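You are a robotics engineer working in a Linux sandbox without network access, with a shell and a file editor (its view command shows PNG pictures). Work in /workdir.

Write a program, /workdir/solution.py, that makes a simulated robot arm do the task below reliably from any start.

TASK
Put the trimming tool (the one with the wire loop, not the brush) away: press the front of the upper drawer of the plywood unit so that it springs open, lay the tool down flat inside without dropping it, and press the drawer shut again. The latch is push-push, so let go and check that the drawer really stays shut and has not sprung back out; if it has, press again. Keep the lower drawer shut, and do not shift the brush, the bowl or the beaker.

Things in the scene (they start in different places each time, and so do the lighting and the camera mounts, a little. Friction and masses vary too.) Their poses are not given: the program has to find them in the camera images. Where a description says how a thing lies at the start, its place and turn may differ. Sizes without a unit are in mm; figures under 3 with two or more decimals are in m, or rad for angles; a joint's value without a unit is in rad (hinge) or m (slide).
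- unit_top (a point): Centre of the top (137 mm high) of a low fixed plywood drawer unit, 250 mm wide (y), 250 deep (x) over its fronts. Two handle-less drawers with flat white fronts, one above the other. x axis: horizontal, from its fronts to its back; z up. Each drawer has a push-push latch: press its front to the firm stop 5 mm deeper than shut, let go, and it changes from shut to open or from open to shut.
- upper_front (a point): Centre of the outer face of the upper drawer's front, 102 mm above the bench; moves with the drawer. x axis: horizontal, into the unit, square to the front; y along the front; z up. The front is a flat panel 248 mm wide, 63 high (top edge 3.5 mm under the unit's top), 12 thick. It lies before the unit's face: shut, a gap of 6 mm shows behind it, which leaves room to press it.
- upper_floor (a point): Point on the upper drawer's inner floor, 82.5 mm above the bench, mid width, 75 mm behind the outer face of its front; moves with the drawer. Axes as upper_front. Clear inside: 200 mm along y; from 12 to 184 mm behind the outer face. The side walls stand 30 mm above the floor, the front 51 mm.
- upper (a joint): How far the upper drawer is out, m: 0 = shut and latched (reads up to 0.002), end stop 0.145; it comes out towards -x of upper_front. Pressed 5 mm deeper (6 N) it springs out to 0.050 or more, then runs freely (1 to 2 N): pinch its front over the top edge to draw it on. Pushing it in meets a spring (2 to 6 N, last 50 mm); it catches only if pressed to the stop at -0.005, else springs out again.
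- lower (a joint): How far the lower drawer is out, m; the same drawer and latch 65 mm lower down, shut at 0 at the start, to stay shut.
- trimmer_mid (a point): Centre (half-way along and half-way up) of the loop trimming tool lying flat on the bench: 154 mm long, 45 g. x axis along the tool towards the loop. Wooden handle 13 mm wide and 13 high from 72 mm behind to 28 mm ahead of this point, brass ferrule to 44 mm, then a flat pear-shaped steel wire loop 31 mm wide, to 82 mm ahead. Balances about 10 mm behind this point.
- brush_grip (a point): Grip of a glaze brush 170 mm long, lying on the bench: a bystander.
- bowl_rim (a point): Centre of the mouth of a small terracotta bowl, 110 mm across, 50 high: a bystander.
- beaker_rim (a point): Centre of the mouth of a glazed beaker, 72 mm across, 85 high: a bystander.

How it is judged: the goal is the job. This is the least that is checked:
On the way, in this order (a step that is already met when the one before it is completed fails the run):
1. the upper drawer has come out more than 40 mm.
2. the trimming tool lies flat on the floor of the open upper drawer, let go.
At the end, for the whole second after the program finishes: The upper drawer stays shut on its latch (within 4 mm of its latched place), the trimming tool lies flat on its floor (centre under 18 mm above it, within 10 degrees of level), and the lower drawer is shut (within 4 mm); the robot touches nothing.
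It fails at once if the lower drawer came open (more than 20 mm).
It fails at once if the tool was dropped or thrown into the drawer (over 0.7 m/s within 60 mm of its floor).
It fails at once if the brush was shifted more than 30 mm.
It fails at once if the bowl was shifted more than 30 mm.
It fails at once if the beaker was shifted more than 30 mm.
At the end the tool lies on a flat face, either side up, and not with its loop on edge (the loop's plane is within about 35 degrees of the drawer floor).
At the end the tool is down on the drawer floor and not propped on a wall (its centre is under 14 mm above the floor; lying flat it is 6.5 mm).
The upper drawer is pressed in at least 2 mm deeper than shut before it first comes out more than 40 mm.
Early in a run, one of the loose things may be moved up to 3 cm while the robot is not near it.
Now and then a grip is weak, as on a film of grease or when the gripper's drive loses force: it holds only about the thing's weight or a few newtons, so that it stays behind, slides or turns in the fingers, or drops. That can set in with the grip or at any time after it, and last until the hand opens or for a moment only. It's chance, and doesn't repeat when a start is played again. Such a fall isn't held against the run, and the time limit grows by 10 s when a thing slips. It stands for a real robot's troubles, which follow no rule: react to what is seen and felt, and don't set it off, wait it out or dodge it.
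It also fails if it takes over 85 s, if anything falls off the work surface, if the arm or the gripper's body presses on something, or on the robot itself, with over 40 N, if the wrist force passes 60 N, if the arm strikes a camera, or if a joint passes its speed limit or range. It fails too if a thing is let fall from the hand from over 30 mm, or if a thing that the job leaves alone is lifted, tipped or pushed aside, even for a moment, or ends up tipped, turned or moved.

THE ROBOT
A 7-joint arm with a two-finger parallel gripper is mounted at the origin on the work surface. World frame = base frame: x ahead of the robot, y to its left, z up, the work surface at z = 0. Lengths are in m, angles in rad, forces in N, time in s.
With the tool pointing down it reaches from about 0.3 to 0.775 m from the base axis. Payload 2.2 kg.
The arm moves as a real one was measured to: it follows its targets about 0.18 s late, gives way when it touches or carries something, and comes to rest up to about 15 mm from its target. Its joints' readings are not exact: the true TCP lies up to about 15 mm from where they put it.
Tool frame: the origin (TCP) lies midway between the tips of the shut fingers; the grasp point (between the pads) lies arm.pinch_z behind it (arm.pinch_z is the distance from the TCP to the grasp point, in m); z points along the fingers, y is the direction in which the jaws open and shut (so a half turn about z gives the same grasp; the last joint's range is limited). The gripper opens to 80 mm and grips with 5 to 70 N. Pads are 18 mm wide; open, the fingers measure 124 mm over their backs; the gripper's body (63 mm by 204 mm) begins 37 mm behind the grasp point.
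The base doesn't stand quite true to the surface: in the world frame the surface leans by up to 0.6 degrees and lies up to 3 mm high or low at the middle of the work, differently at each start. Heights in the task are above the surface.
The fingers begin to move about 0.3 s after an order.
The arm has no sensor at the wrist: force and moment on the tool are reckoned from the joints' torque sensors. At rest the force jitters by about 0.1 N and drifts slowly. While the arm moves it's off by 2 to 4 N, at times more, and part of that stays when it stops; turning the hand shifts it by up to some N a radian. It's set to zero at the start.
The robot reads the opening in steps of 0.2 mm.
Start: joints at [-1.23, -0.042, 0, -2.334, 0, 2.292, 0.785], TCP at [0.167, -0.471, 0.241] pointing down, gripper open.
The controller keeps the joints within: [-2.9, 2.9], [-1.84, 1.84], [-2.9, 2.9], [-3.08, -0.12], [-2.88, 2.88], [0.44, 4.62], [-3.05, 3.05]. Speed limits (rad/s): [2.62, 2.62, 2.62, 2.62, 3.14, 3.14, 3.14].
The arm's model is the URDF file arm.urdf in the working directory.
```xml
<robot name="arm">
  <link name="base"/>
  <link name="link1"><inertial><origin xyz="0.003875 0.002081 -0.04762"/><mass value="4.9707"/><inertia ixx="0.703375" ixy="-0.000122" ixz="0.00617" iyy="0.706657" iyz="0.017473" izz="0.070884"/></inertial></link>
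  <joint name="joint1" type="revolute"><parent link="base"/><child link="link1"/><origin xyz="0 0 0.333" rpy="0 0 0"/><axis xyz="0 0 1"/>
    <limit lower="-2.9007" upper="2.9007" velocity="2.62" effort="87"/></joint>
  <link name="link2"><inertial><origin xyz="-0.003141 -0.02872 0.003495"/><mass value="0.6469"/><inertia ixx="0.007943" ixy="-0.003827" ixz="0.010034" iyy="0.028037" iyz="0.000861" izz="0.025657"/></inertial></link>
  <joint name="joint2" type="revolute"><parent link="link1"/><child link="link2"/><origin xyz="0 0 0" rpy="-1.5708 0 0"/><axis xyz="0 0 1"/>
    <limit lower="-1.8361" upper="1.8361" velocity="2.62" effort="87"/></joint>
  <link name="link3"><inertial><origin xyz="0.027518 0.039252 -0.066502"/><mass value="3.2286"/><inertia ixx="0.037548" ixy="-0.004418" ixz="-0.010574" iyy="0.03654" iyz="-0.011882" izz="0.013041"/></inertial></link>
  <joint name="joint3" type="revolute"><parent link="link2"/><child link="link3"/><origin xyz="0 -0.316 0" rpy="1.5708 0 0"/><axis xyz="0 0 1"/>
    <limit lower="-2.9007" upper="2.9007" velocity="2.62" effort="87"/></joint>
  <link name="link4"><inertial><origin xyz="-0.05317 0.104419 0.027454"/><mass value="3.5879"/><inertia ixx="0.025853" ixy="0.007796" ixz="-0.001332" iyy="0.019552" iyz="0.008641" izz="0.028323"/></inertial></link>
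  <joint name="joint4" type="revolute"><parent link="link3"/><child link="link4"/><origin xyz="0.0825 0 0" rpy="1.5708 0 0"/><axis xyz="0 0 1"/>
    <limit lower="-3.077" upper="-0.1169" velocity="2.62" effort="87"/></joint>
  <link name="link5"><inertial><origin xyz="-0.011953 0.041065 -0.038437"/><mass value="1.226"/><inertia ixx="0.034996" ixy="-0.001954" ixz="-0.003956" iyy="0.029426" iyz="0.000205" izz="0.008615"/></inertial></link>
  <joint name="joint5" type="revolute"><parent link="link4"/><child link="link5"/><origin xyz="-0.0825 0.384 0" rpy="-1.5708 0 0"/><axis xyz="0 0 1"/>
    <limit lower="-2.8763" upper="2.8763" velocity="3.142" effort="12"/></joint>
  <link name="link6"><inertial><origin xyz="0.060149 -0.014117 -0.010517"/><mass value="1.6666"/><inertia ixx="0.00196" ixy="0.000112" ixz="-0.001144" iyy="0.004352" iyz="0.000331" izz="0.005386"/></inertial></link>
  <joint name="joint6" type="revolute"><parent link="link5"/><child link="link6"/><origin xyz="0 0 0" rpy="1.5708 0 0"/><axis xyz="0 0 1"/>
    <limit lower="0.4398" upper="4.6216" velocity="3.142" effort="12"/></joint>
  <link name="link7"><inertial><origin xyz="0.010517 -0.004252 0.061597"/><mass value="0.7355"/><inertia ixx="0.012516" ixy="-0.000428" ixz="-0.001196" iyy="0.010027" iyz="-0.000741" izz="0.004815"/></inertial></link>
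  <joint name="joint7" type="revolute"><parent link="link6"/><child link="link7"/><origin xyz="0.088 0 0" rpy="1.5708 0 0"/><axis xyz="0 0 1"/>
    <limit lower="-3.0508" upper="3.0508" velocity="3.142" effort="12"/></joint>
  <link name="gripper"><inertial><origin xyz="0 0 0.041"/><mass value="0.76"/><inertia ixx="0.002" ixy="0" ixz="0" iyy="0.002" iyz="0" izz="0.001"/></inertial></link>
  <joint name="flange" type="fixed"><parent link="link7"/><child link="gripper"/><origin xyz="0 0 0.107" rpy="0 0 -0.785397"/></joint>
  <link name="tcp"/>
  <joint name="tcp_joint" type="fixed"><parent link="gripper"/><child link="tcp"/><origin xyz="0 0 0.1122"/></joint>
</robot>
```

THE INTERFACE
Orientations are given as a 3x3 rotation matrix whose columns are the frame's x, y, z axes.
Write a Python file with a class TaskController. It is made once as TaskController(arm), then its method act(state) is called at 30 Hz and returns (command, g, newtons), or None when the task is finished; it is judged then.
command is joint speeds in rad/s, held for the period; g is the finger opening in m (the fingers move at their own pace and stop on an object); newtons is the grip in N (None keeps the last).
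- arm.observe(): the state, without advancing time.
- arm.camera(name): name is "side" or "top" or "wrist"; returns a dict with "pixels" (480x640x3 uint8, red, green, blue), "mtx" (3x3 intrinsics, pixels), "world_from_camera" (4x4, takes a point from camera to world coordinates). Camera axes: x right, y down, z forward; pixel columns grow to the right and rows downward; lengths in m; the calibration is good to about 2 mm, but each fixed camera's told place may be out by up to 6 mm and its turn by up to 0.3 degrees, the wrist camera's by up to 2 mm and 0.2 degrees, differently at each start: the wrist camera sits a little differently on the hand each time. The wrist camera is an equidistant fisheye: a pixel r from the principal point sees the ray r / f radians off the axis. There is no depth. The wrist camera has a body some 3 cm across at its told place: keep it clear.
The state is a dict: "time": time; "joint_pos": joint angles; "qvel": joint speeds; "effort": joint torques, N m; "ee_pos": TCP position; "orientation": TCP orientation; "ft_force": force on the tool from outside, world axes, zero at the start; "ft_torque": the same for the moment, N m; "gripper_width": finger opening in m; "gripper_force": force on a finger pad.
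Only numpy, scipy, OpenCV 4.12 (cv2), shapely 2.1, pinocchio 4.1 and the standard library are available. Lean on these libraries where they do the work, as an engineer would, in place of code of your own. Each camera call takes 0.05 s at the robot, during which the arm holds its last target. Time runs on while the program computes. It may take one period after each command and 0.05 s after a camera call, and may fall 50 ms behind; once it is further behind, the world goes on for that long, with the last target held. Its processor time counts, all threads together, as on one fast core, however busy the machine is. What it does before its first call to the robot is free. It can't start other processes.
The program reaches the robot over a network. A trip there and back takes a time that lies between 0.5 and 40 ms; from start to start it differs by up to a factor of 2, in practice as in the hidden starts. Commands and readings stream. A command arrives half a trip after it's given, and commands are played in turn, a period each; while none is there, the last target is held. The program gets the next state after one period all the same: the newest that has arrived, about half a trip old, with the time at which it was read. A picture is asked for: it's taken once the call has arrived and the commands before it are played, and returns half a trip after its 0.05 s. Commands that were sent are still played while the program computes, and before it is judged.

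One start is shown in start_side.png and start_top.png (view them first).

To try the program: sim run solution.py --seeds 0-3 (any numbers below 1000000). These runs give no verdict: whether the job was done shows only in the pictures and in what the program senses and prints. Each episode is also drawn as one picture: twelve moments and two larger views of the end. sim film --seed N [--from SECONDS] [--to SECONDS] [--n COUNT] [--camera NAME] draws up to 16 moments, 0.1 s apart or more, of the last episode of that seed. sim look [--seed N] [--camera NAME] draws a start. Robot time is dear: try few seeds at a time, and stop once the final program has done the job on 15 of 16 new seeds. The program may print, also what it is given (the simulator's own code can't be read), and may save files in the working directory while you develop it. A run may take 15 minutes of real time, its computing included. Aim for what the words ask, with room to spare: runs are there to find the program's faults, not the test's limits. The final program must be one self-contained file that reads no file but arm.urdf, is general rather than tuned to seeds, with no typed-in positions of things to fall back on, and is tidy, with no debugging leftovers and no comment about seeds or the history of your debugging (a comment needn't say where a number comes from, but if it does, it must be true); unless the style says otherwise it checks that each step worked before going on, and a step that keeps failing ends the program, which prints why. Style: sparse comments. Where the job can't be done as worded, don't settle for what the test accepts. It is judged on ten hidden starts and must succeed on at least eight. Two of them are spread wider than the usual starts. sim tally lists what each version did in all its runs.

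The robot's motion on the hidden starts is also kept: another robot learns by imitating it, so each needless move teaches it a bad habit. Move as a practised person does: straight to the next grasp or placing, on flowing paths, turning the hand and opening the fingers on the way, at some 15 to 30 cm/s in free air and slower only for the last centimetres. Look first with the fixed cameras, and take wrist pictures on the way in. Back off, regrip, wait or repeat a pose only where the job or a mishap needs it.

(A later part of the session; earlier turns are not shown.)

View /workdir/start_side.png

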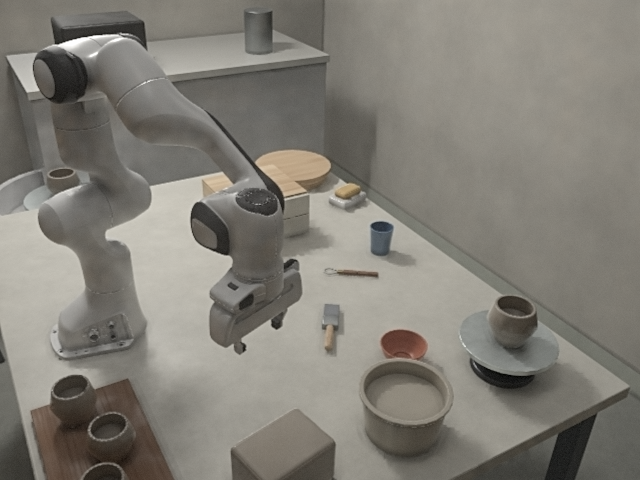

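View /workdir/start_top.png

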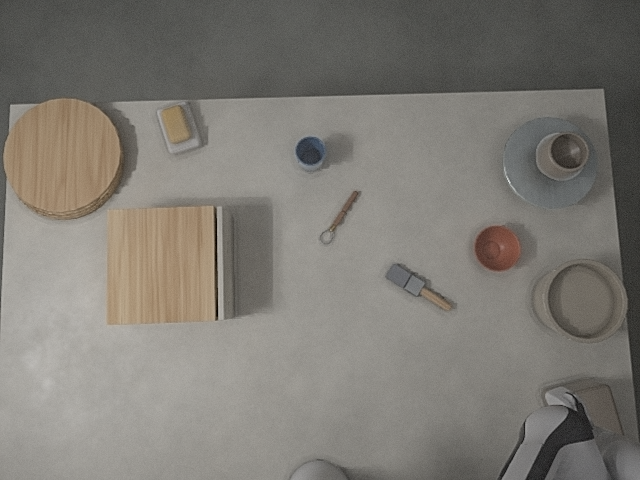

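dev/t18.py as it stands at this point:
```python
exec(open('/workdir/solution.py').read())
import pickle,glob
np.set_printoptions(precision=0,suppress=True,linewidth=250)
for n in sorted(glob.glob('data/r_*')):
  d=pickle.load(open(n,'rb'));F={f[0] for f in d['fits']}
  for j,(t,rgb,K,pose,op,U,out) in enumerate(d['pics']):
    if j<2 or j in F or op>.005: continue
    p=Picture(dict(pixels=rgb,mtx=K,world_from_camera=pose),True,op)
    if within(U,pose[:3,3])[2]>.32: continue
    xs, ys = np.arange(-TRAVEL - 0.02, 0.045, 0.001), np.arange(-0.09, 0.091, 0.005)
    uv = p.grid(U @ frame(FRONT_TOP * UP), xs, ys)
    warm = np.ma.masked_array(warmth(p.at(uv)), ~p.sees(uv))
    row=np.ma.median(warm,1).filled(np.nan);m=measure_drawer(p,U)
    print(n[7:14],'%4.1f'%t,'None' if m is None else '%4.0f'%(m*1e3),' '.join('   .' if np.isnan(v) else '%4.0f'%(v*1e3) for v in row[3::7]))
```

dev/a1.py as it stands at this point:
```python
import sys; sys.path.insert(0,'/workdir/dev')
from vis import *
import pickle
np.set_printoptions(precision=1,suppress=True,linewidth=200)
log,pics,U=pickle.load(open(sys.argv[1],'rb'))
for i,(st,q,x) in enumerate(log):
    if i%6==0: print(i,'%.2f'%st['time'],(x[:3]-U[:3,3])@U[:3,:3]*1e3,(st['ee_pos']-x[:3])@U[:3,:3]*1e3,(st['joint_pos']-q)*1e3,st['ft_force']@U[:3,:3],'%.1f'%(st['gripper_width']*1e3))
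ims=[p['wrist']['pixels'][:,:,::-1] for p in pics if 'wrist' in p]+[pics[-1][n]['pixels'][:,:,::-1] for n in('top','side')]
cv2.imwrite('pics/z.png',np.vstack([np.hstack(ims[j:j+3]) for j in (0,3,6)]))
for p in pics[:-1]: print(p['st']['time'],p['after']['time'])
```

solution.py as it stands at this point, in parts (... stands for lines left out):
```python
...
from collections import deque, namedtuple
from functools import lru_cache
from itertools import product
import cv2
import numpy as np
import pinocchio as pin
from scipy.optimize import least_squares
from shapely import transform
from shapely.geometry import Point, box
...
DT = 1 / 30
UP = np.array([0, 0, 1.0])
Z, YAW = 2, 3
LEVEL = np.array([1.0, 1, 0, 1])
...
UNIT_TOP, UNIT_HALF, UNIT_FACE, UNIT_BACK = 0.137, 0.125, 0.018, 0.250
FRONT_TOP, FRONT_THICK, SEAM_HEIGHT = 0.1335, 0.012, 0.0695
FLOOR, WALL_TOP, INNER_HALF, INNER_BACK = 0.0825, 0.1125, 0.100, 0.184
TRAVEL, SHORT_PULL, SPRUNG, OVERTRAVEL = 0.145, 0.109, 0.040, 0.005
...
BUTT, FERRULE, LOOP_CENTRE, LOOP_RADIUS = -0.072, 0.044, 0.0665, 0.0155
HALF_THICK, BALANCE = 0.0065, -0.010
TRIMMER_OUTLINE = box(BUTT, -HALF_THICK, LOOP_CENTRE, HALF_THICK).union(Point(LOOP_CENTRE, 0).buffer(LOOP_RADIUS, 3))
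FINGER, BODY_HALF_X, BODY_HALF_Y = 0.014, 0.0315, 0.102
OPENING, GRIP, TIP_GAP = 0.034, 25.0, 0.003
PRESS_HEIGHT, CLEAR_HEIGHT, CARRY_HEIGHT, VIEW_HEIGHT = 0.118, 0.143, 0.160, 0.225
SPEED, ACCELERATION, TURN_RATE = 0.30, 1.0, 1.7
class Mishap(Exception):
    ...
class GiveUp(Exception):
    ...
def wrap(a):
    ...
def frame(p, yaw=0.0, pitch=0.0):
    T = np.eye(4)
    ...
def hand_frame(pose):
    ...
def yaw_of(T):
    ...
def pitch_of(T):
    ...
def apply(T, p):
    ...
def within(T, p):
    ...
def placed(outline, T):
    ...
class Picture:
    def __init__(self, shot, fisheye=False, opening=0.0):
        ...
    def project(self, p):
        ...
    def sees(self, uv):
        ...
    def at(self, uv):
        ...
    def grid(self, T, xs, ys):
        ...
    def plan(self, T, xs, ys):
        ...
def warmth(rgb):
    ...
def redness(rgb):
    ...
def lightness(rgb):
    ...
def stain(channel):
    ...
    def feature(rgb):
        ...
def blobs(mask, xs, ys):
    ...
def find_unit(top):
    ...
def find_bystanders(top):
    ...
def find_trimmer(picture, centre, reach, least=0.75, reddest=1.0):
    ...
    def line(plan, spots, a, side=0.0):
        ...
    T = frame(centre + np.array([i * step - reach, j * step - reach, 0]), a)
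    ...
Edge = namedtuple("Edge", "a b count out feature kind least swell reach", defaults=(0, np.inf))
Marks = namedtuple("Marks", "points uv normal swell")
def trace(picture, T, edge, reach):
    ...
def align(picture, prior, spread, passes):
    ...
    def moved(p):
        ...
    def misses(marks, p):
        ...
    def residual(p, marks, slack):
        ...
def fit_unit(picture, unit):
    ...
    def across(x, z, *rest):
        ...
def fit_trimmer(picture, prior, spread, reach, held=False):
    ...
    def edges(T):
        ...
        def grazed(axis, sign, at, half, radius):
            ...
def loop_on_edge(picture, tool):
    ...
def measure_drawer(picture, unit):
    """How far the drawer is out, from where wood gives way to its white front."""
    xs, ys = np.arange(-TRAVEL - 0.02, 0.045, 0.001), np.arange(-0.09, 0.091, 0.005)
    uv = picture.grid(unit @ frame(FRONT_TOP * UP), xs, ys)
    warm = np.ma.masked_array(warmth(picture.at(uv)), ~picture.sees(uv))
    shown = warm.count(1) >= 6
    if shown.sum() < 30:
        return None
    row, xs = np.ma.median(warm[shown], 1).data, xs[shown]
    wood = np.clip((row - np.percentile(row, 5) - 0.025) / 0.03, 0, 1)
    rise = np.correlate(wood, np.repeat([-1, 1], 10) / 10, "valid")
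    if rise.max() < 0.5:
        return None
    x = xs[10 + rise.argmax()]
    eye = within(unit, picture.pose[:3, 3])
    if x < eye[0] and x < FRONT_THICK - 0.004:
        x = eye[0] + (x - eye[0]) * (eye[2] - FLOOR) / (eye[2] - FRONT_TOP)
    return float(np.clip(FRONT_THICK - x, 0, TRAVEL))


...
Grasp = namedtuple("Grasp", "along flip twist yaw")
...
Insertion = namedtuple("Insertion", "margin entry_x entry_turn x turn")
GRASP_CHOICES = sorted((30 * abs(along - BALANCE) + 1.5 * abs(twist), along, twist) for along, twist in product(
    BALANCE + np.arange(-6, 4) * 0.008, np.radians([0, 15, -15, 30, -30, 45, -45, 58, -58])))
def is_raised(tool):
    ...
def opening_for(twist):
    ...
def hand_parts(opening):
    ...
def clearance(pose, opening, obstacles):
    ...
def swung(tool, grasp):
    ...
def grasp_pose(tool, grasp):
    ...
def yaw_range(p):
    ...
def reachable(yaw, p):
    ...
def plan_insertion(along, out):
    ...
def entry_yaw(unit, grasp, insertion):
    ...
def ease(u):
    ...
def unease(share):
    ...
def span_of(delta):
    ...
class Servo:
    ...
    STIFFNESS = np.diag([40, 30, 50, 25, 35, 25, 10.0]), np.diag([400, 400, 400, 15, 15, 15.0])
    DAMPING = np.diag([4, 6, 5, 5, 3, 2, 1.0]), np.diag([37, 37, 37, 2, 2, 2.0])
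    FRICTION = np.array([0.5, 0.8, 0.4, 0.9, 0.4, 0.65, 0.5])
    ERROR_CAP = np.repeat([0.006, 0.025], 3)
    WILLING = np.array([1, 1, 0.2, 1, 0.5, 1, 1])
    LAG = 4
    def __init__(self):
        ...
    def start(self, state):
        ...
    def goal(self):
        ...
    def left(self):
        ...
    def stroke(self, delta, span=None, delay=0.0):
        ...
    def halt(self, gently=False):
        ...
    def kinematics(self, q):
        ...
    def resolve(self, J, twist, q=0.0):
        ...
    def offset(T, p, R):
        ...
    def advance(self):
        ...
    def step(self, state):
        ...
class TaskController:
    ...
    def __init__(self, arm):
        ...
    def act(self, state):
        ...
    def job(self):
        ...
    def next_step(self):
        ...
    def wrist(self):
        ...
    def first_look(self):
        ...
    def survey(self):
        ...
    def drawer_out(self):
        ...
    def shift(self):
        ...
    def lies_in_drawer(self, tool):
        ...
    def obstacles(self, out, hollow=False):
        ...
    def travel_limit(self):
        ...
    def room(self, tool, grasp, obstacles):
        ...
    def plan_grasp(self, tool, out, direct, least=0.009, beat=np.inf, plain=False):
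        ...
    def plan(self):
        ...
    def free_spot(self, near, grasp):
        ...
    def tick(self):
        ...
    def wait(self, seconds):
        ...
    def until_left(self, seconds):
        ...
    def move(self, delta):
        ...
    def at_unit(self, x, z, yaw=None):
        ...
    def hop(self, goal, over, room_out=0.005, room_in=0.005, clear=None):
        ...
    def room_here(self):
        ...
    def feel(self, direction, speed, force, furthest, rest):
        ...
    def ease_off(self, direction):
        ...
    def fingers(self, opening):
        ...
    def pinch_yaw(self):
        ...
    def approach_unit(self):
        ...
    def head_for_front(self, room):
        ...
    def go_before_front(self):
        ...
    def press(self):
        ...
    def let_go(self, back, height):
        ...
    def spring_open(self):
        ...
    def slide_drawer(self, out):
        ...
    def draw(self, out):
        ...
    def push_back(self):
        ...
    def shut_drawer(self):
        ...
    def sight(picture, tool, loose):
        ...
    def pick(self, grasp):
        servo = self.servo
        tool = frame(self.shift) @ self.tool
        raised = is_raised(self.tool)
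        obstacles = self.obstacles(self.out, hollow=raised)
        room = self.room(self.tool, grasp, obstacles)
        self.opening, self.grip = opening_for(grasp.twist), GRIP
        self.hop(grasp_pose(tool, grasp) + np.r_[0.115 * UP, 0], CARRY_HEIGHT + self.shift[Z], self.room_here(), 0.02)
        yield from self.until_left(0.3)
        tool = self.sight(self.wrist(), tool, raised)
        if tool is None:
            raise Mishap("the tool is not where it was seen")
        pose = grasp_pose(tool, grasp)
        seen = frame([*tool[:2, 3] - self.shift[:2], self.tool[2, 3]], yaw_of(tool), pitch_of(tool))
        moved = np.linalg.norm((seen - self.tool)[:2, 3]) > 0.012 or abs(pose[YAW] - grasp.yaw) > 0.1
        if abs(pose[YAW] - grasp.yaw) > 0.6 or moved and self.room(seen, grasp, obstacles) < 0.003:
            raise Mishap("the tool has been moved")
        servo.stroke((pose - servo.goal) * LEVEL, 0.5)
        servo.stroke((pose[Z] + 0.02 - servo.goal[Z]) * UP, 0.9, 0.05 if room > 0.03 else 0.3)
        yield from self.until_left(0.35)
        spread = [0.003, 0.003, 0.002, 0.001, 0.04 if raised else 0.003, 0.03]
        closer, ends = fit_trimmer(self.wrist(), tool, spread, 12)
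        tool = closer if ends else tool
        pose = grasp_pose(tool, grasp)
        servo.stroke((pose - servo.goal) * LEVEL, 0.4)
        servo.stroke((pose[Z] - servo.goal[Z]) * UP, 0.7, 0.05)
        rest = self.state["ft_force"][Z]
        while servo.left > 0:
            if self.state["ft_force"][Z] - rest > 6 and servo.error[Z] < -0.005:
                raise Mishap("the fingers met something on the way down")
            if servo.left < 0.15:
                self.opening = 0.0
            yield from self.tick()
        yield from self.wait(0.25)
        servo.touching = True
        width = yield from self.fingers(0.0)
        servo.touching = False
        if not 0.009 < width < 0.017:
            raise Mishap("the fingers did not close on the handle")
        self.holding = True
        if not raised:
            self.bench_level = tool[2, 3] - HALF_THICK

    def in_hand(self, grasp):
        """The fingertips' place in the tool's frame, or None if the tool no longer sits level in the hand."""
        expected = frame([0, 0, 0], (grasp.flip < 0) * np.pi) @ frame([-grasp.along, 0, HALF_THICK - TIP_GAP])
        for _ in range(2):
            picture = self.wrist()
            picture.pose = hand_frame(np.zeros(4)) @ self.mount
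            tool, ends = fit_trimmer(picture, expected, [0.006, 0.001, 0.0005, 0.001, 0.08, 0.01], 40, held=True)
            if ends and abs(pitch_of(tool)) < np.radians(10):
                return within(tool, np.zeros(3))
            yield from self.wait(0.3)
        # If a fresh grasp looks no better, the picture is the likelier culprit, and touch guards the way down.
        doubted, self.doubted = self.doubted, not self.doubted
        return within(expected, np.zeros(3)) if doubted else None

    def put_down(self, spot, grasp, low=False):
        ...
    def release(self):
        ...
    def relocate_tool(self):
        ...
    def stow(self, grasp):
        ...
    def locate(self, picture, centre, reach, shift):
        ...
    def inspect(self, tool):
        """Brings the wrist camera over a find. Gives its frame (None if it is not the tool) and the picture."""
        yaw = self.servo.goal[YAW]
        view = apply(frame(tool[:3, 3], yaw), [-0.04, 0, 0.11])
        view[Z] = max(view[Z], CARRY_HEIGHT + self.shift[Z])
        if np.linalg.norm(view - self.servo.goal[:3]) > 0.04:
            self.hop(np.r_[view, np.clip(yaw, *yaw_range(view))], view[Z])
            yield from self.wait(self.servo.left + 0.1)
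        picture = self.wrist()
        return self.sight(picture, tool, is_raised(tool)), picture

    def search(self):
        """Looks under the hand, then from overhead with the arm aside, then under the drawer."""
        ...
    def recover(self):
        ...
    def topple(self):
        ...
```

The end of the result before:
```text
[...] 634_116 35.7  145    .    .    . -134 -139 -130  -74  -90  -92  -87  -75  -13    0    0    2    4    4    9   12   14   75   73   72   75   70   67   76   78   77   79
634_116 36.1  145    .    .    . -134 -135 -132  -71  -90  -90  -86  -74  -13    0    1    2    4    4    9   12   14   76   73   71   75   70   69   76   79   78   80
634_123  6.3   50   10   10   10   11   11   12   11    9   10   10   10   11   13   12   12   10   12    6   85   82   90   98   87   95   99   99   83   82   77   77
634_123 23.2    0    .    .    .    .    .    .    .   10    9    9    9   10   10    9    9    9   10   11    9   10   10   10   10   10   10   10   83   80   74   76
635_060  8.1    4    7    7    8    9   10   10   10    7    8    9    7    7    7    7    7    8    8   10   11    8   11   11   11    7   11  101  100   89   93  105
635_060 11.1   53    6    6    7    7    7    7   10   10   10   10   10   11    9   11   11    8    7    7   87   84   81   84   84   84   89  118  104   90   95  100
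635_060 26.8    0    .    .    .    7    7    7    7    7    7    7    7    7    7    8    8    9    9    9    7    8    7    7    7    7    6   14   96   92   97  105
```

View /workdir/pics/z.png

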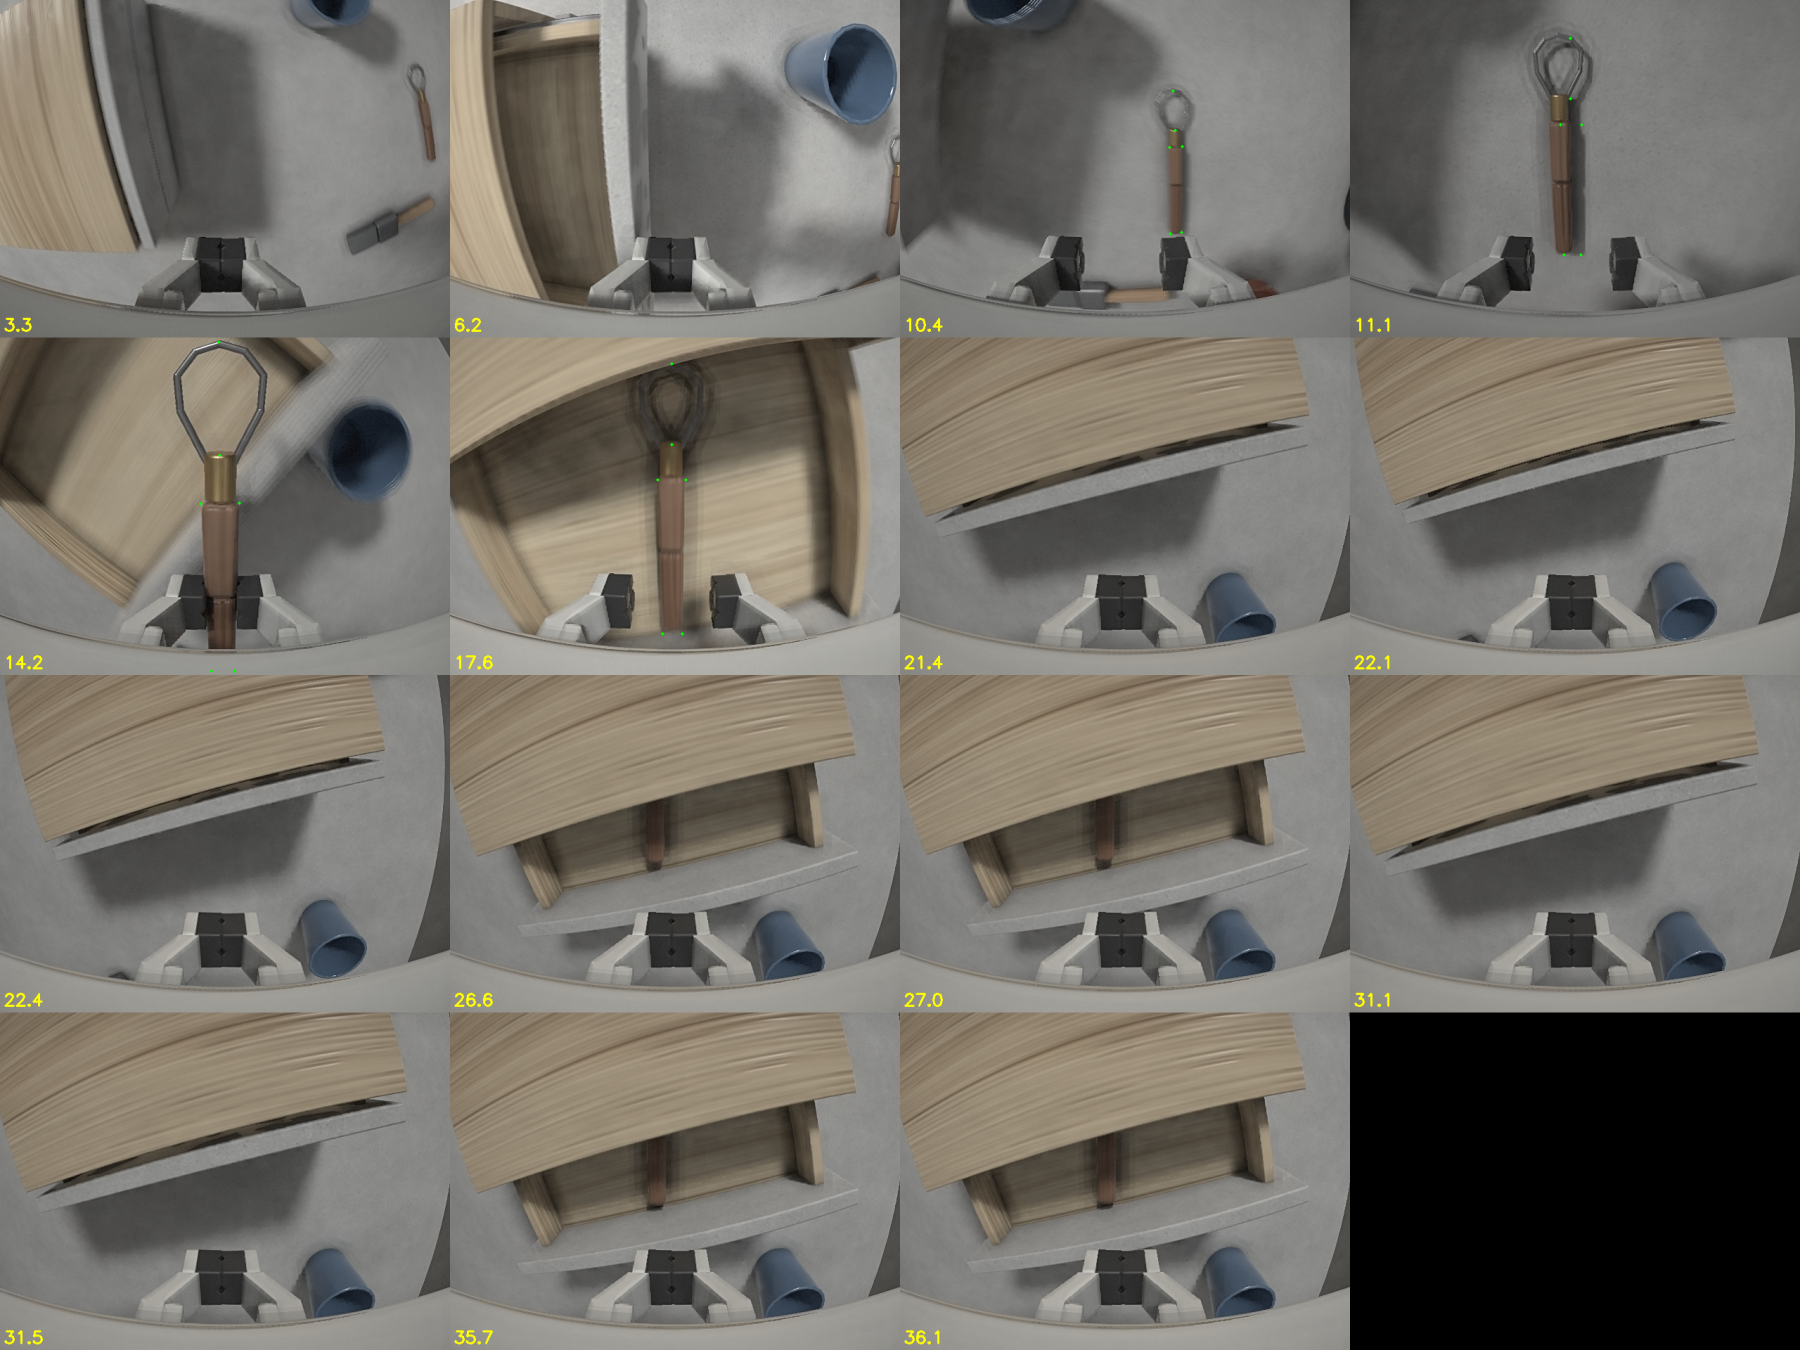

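```bash
cd /workdir && python dev/t18.py | cut -c1-18 > /tmp/old.txt; python - <<'E'
exec(open('dev/ed.py').read())
a=s.index("    wood = np.clip((row - np.percentile(row, 5)");b=s.index("    eye = within(unit, picture.pose[:3, 3])\n    if x < eye[0]")
s=s[:a]+'''    # Nothing bluer than grey sets the baseline, and the drawer's wood runs on unbroken to the unit.
    wood = np.clip((row - max(np.percentile(row, 5), 0) - 0.025) / 0.03, 0, 1)
    rise = np.correlate(wood, np.repeat([-1, 1], 10) / 10, "valid")
    unbroken = np.array([wood[k + 10:].mean() for k in range(len(rise))])
    k = np.argmax(rise + 2 * unbroken)
    if rise[k] < 0.5:
        return None
    x = xs[10 + k]
'''+s[b:]
rep('''        spread = [0.003, 0.003, 0.002, 0.001, 0.04 if raised else 0.003, 0.03]
        closer, ends = fit_trimmer(self.wrist(), tool, spread, 12)
        tool = closer if ends else tool
''','''        picture = self.wrist()
        closer, ends = fit_trimmer(picture, tool, [0.006, 0.006, 0.004, 0.001, 0.04 if raised else 0.003, 0.03], 22)
        closer = closer if ends else self.sight(picture, tool, raised)
        if closer is not None and np.linalg.norm((closer - tool)[:3, 3]) < 0.015:
            tool = closer
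''')
save()
E
python dev/t18.py | cut -c1-18 > /tmp/new.txt; diff -y --suppress-common-lines /tmp/old.txt /tmp/new.txt
cat > dev/t19.py <<'E'
exec(open('/workdir/solution.py').read())
import pickle,glob,sys
np.set_printoptions(precision=1,suppress=True,linewidth=200)
for n in sorted(glob.glob('data/r_*')):
  d=pickle.load(open(n,'rb'))
  for j,P,prior,sp,r,T0 in d['fits']:
    t,rgb,K,pose,op,U,_=d['pics'][j];p=Picture(dict(pixels=rgb,mtx=K,world_from_camera=P),True,op)
    if r in(12,22):
        T,e=fit_trimmer(p,prior,[.006,.006,.004,.001,.003,.03],22);S=TaskController.sight(p,prior,False)
        print(n[7:14],round(t,1),e,within(prior,T[:3,3])*1e3,'vs old',within(T0,T[:3,3])*1e3,'sight',None if S is None else within(T,S[:3,3])*1e3)
E
python dev/t19.py
```

```text
541_190 11.4   55 					      |	541_190 11.4   54 
634_116 21.4 None 					      |	634_116 21.4    0 
634_116 22.1  145 					      |	634_116 22.1    1 
634_116 22.4  145 					      |	634_116 22.4    1 
634_116 26.6  145 					      |	634_116 26.6   58 
634_116 27.0  145 					      |	634_116 27.0   57 
634_116 31.1  145 					      |	634_116 31.1    0 
634_116 31.5  145 					      |	634_116 31.5    0 
634_116 35.7  145 					      |	634_116 35.7   58 
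634_116 36.1  145 					      |	634_116 36.1   57 
402_160 11.9 2 [-4.6 -2.2 -3.5] vs old [-0.1 -0.  -0.3] sight [-0.   0.  -0.1]
402_160 21.3 2 [-3.2  4.1 -2.5] vs old [-0.  -0.  -0.1] sight [-0.   0.1 -0.1]
402_160 30.5 2 [-1.9  3.7 -1.4] vs old [-0. -0. -0.] sight [ 0.   0.1 -0. ]
402_160 35.0 2 [-1.6  2.7 -3. ] vs old [-0.1  0.  -0.2] sight [ 0.  0. -0.]
430_148 11.4 2 [ 1.8 -1.3 -2.7] vs old [ 0.  -0.  -0.1] sight [-0.  0.  0.]
430_148 16.3 2 [ 1.6 -1.5 -1.6] vs old [-0.  0. -0.] sight [ 0. -0. -0.]
430_148 26.5 1 [ 2.9  0.2 -1.3] vs old [ 0.2 -0.2 -1. ] sight [ 0.4 -0.7 -2.9]
477_267 13.1 2 [ 1.1 -5.3 -1.9] vs old [-0.1 -0.   0. ] sight [ 0.1  0.  -0.1]
481_267 3.1 2 [-1.6  0.9  2.1] vs old [0.2 0.1 2.9] sight [-0.  -0.1 -0. ]
481_267 4.0 1 [-4.1  1.3  1.9] vs old [-0.2  0.  -1. ] sight [0.2 0.  1.3]
481_267 6.3 2 [-2.8  0.9  1.2] vs old [ 0.4 -0.   3. ] sight [-0.  -0.  -0.1]
481_267 10.2 2 [-1.2  0.9  0.4] vs old [-0.2 -0.   0.3] sight [-0. -0.  0.]
481_267 11.1 1 [-2.4  1.8 -3.1] vs old [-0.3  0.   0.3] sight [ 0.2 -0.  -2.3]
481_267 13.8 2 [-1.5  1.3  0.3] vs old [-0.2 -0.   0.2] sight [-0.  0. -0.]
482_186 11.1 2 [-4.3 -0.9 -0.2] vs old [0.3 0.  3. ] sight [ 0.  -0.   0.1]
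483_186 4.0 2 [-1.4 -0.2  2.3] vs old [ 0.3 -0.3  3.1] sight [-0. -0. -0.]
483_186 4.8 1 [-2.2 -0.2  1.1] vs old [-0.3  0.1 -1.2] sight [ 0.6 -0.2  3.4]
483_186 7.4 2 [-1.6 -0.4  3.1] vs old [0.4 0.1 2.9] sight [-0. -0. -0.]
483_186 11.3 2 [-1.5 -0.1 -0.3] vs old [-0.3 -0.   0.4] sight [ 0. -0. -0.]
483_186 12.1 1 [-3.1 -0.2 -3.2] vs old [-0.3  0.1  1. ] sight [ 0.5 -0.1 -9.6]
483_186 14.8 2 [-2.2 -0.3  0.1] vs old [-0.2 -0.   0.2] sight [-0. -0.  0.]
484_246 11.5 2 [-1.   2.3 -0.4] vs old [0.  0.  0.1] sight [0. 0. 0.]
484_246 15.9 2 [-0.4  2.9  0.6] vs old [-0.  0. -0.] sight [ 0.1 -0.   0. ]
493_085 10.4 2 [-0.4  2.  -0.7] vs old [-0.  0. -0.] sight [ 0. -0. -0.]
493_085 22.4 1 [-2.1  1.1 -1.8] vs old [ 0.1  0.6 -1.4] sight [ 0.   0.5 -2.2]
493_085 32.4 2 [-2.6 -0.2 -1.7] vs old [-0.  -0.  -0.1] sight [-0.   0.  -0.1]
500_203 4.1 2 [-0.4  1.5  2.4] vs old [0.1 0.3 2.9] sight [0.  0.1 0. ]
500_203 4.9 1 [-2.1  2.5  0.4] vs old [-0.1 -0.  -0.4] sight None
500_203 7.3 2 [-1.7  1.5  1.5] vs old [ 0.4 -0.   3. ] sight [-0. -0.  0.]
508_238 13.5 2 [-3.5 -1.3 -2.8] vs old [-0.  -0.  -0.1] sight [-0.1 -0.  -0.1]
515_151 11.2 2 [-3.  -1.9 -0.5] vs old [ 0.1 -0.  -0.1] sight [-0.1  0.   0. ]
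523_136 4.8 2 [0.2 0.2 3.2] vs old [-0.1  0.   0.1] sight [ 0.1  0.  -0.1]
523_136 19.3 2 [ 3.   0.6 -0.9] vs old [ 0.  0. -0.] sight [-0.  -0.  -0.1]
524_294 11.9 2 [1.5 2.6 0.1] vs old [-0.  0. -0.] sight [ 0. -0.  0.]
524_294 21.4 2 [2.1 1.7 0.2] vs old [ 0. -0.  0.] sight [-0.  0.  0.]
541_190 2.8 2 [0.2 4.3 0.3] vs old [-0. -0. -0.] sight [-0.  0.  0.]
541_190 16.6 2 [-4.7 -0.6 -3.8] vs old [-0.1 -0.  -0.2] sight [ 0.  0. -0.]
542_258 12.4 2 [ 3.1 -1.3 -2.1] vs old [ 0. -0. -0.] sight [-0.  0.  0.]
548_223 11.4 2 [ 3.1 -1.2 -2.4] vs old [-0.2  0.   0.1] sight [ 0.  -0.  -0.1]
548_223 19.4 2 [ 3.1 -0.7 -1. ] vs old [ 0.  0. -0.] sight [ 0. -0. -0.]
548_223 29.4 2 [ 2.9 -0.7 -1.9] vs old [-0.1 -0.   0.1] sight [ 0.1  0.  -0.2]
563_139 3.9 2 [-1.2 -1.3  2.7] vs old [ 0.2 -0.3  2.8] sight [-0. -0.  0.]
563_139 4.8 1 [-3.7 -2.3  1.5] vs old [-0.2 -0.1 -1.2] sight [0.2 0.1 1. ]
563_139 7.3 2 [-1.9 -1.9  2.1] vs old [0.4 0.  3.1] sight [ 0.  -0.   0.2]
563_139 11.2 2 [-1.6 -0.3  0.2] vs old [-0.2  0.   0.3] sight [ 0.  0. -0.]
563_139 12.1 1 [-3.  -0.8 -2.6] vs old [-0.3  0.   0.8] sight [ 0.1 -0.  -2. ]
563_139 14.9 2 [-2.1 -0.4  0.1] vs old [-0.2 -0.   0.3] sight [ 0. -0. -0.]
566_159 7.8 2 [-3.8  0.2 -1.1] vs old [-0.  -0.  -0.2] sight [0. 0. 0.]
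566_159 18.0 2 [-2.9 -0.9 -0.5] vs old [ 0.  -0.   0.1] sight [-0.   0.  -0.1]
566_252 11.8 2 [-1.4 -2.  -1.2] vs old [ 0.   0.1 -0. ] sight [ 0.  -0.1 -0. ]
634_116 11.1 2 [2.5 7.  4.1] vs old [2.5 7.  4.1] sight [-0.   0.1 -0.1]
634_123 11.7 2 [-4.7  0.8 -2.6] vs old [ 0.  -0.   0.1] sight [-0.   0.  -0.2]
635_060 3.2 2 [-3.6  0.4 -1. ] vs old [-0.  -0.  -0.1] sight [-0.  0.  0.]
635_060 16.4 2 [-3.8  1.7  2.5] vs old [-0.  0.  0.] sight [-0.  0. -0.]
```

```bash
cd /workdir && awk 'length>120{print FILENAME": "FNR": "length}' solution.py; sim run solution.py --seeds 212 | grep -v drawn; sim run solution.py --seeds 220-223
```

```text
seed 212: ran (22.67 s, 0.06 s of it while the program computed)
  peaks (forces smoothed over 0.04 s; joint_speed as a share of its limit): {'wrist_N': 14.87, 'joint_speed': 0.27}
  printed:
    21.3 s: the tool is put away and the drawer stays shut
1 run
seed 220: ran (22.82 s, 0.06 s of it while the program computed)
  peaks (forces smoothed over 0.04 s; joint_speed as a share of its limit): {'wrist_N': 14.59, 'joint_speed': 0.52}
  printed:
    21.4 s: the tool is put away and the drawer stays shut
seed 221: ran (22.43 s, 0.07 s of it while the program computed)
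  peaks (forces smoothed over 0.04 s; joint_speed as a share of its limit): {'wrist_N': 16.13, 'joint_speed': 0.3}
  printed:
    21.0 s: the tool is put away and the drawer stays shut
seed 222: ran (23.42 s, 0.06 s of it while the program computed)
  peaks (forces smoothed over 0.04 s; joint_speed as a share of its limit): {'wrist_N': 15.16, 'joint_speed': 0.29}
  printed:
    22.0 s: the tool is put away and the drawer stays shut
seed 223: ran (27.82 s, 0.14 s of it while the program computed)
  peaks (forces smoothed over 0.04 s; joint_speed as a share of its limit): {'wrist_N': 15.6, 'joint_speed': 0.4}
  printed:
    26.4 s: the tool is put away and the drawer stays shut
seed 220 drawn, picture: /workdir/pics/film_73_220.png
seed 221 drawn, picture: /workdir/pics/film_73_221.png
seed 222 drawn, picture: /workdir/pics/film_73_222.png
seed 223 drawn, picture: /workdir/pics/film_73_223.png
4 run
```

```bash
cd /workdir && cat > dev/check.py <<'E'
import sys,subprocess,cv2,numpy as np,re
rows=[]
def film(seed,a,b,n,cam):
    o=subprocess.run(f'sim film --seed {seed} --from {a} --to {b} --n {n} --camera {cam}',shell=True,capture_output=True,text=True).stdout
    return cv2.imread(re.search(r'/\S+png',o).group(0))
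for a in sys.argv[1:]:
    seed,T=a.split(':');T=float(T)
    w=film(seed,round(T-4.6,1),round(T-3.0,1),2,'wrist');e=film(seed,round(T-.1,1),round(T+1.2,1),2,'wrist');t=film(seed,5.0,round(T+1.2,1),2,'top')
    print(w.shape,t.shape)
    f=lambda im:cv2.resize(im,None,fx=300/im.shape[0],fy=300/im.shape[0],interpolation=cv2.INTER_AREA)
    w,e,t=f(w),f(e),f(t)
    r=np.hstack([w[:,:800],e[:,400:800],t[:,:800]]);cv2.putText(r,seed,(5,290),0,1,(0,255,255),2);rows.append(r)
cv2.imwrite('pics/z.png',np.vstack(rows))
E
python dev/check.py 220:21.4 221:21.0 222:22.0 223:26.4
```

View /workdir/pics/z.png

View /workdir/pics/film_73_223.png

```text
(450, 1200, 3) (450, 1200, 3)
(450, 1200, 3) (450, 1200, 3)
(450, 1200, 3) (450, 1200, 3)
(450, 1200, 3) (450, 1200, 3)
```

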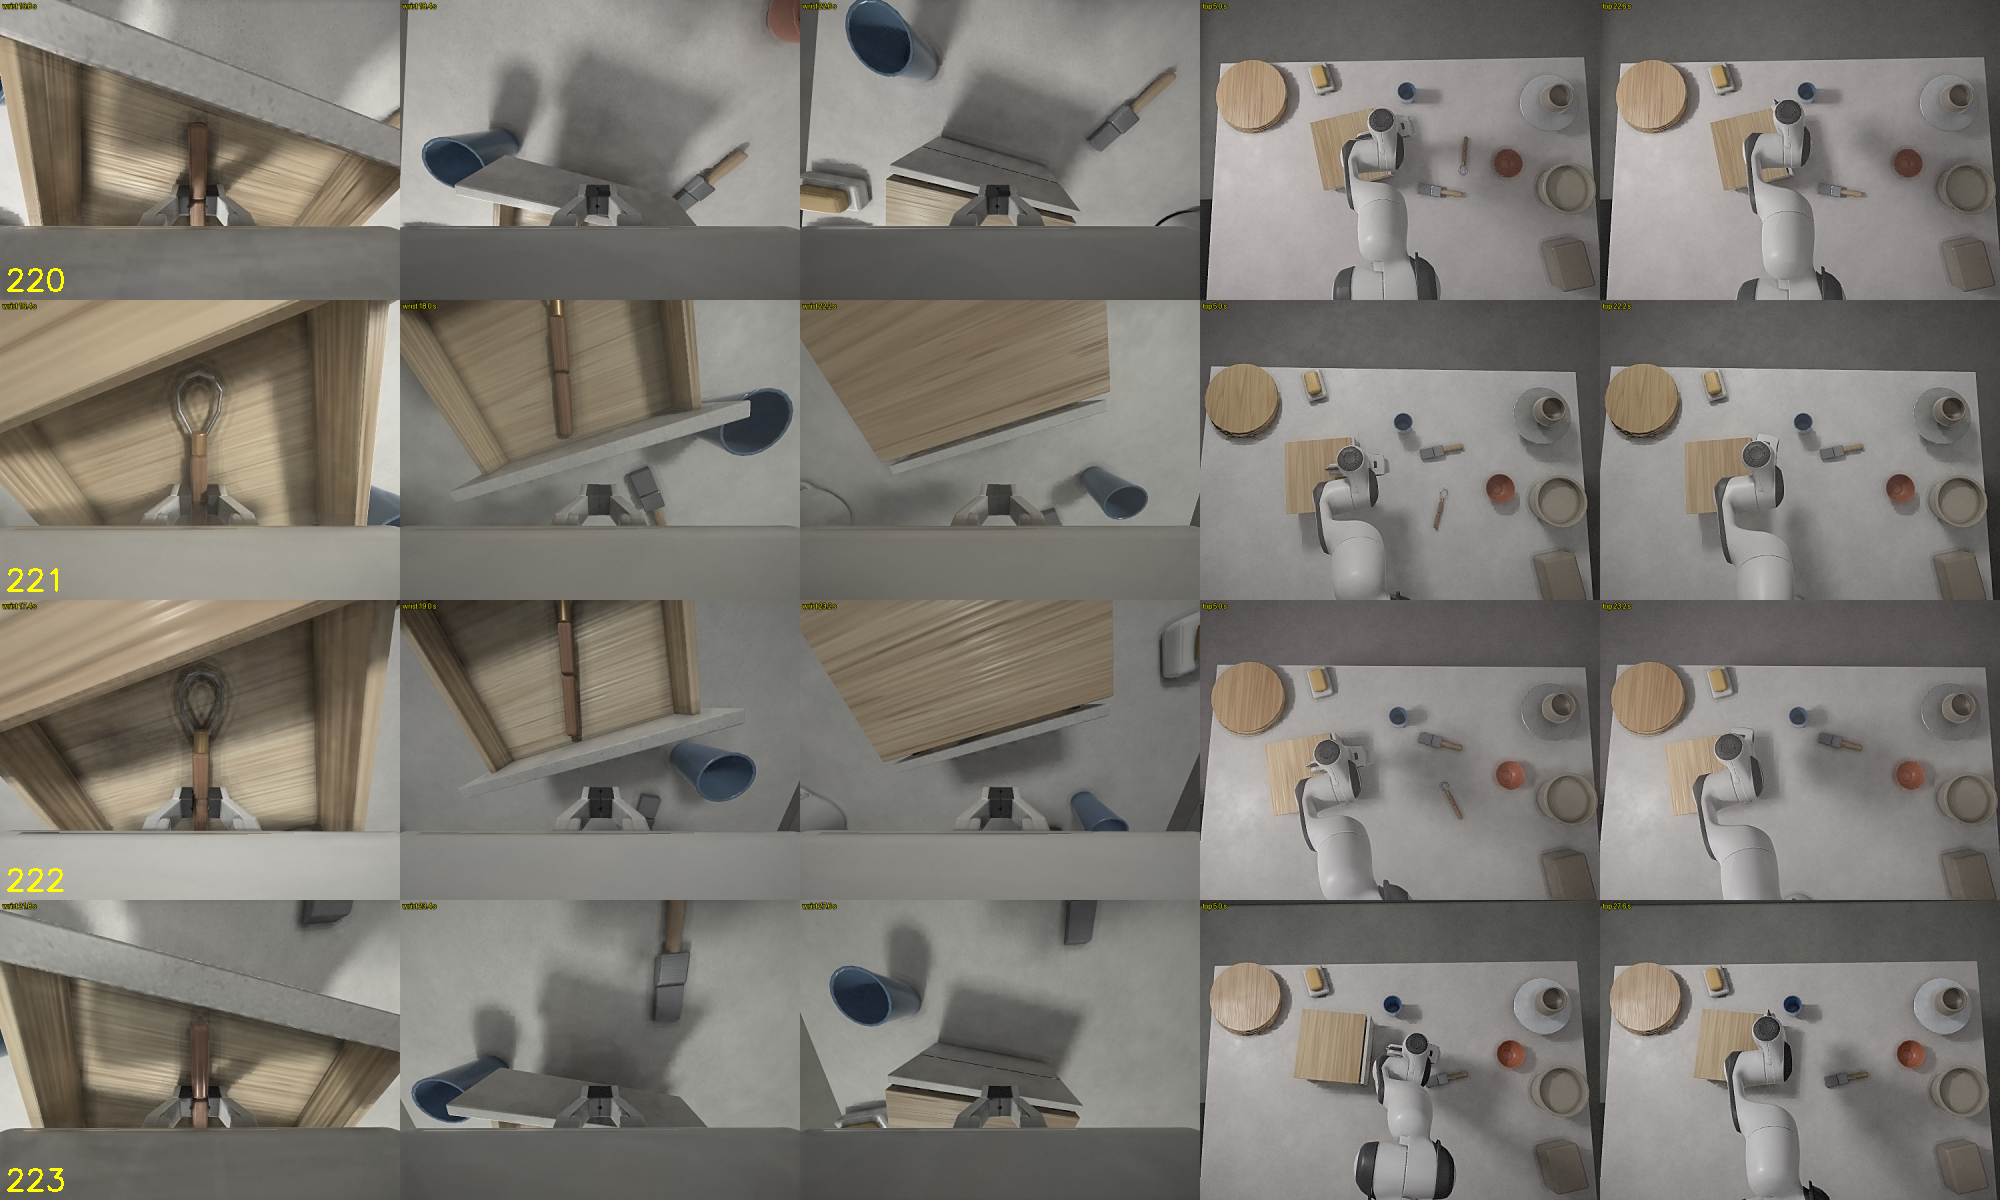

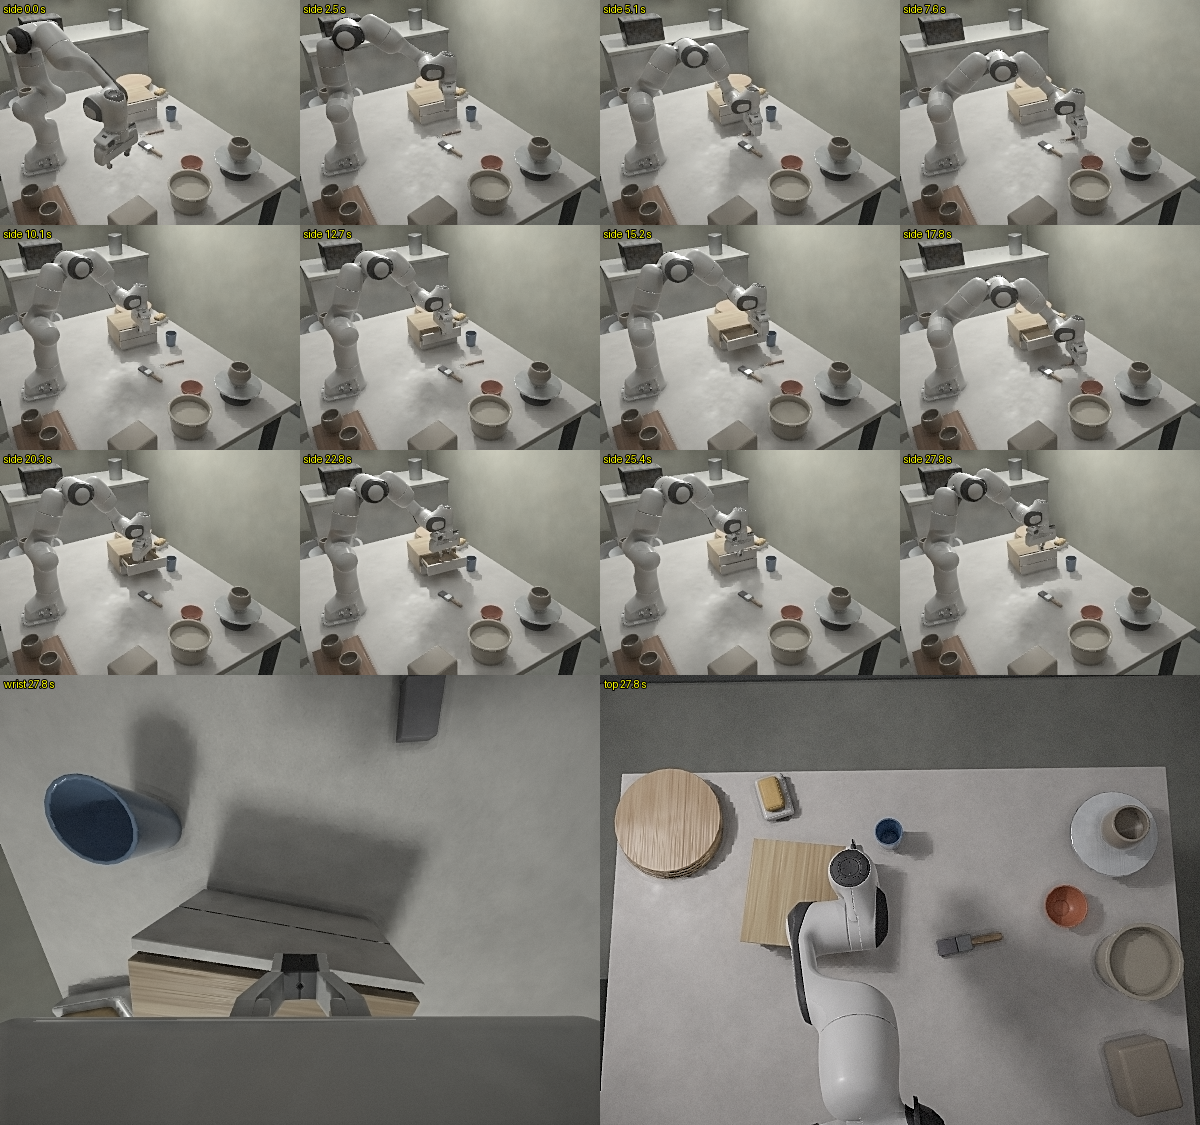

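```bash
cd /workdir && sim run solution.py --seeds 224-229 | grep -v drawn
```

```text
seed 224: ran (22.56 s, 0.07 s of it while the program computed)
  peaks (forces smoothed over 0.04 s; joint_speed as a share of its limit): {'wrist_N': 14.82, 'joint_speed': 0.47}
  printed:
    21.1 s: the tool is put away and the drawer stays shut
seed 225: ran (23.95 s, 0.07 s of it while the program computed)
  peaks (forces smoothed over 0.04 s; joint_speed as a share of its limit): {'wrist_N': 16.06, 'joint_speed': 0.46}
  printed:
    22.6 s: the tool is put away and the drawer stays shut
seed 226: ran (24.32 s, 0.08 s of it while the program computed)
  peaks (forces smoothed over 0.04 s; joint_speed as a share of its limit): {'wrist_N': 14.65, 'joint_speed': 0.31}
  printed:
    22.9 s: the tool is put away and the drawer stays shut
seed 227: ran (24.07 s, 0.08 s of it while the program computed)
  peaks (forces smoothed over 0.04 s; joint_speed as a share of its limit): {'wrist_N': 14.1, 'joint_speed': 0.51}
  printed:
    22.7 s: the tool is put away and the drawer stays shut
seed 228: ran (27.61 s, 0.06 s of it while the program computed)
  peaks (forces smoothed over 0.04 s; joint_speed as a share of its limit): {'wrist_N': 15.13, 'joint_speed': 0.3}
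  printed:
    13.3 s: the tool slipped out of the fingers; looking again
    26.2 s: the tool is put away and the drawer stays shut
seed 229: ran (22.97 s, 0.05 s of it while the program computed)
  peaks (forces smoothed over 0.04 s; joint_speed as a share of its limit): {'wrist_N': 13.8, 'joint_speed': 0.37}
  printed:
    21.6 s: the tool is put away and the drawer stays shut
6 run
```

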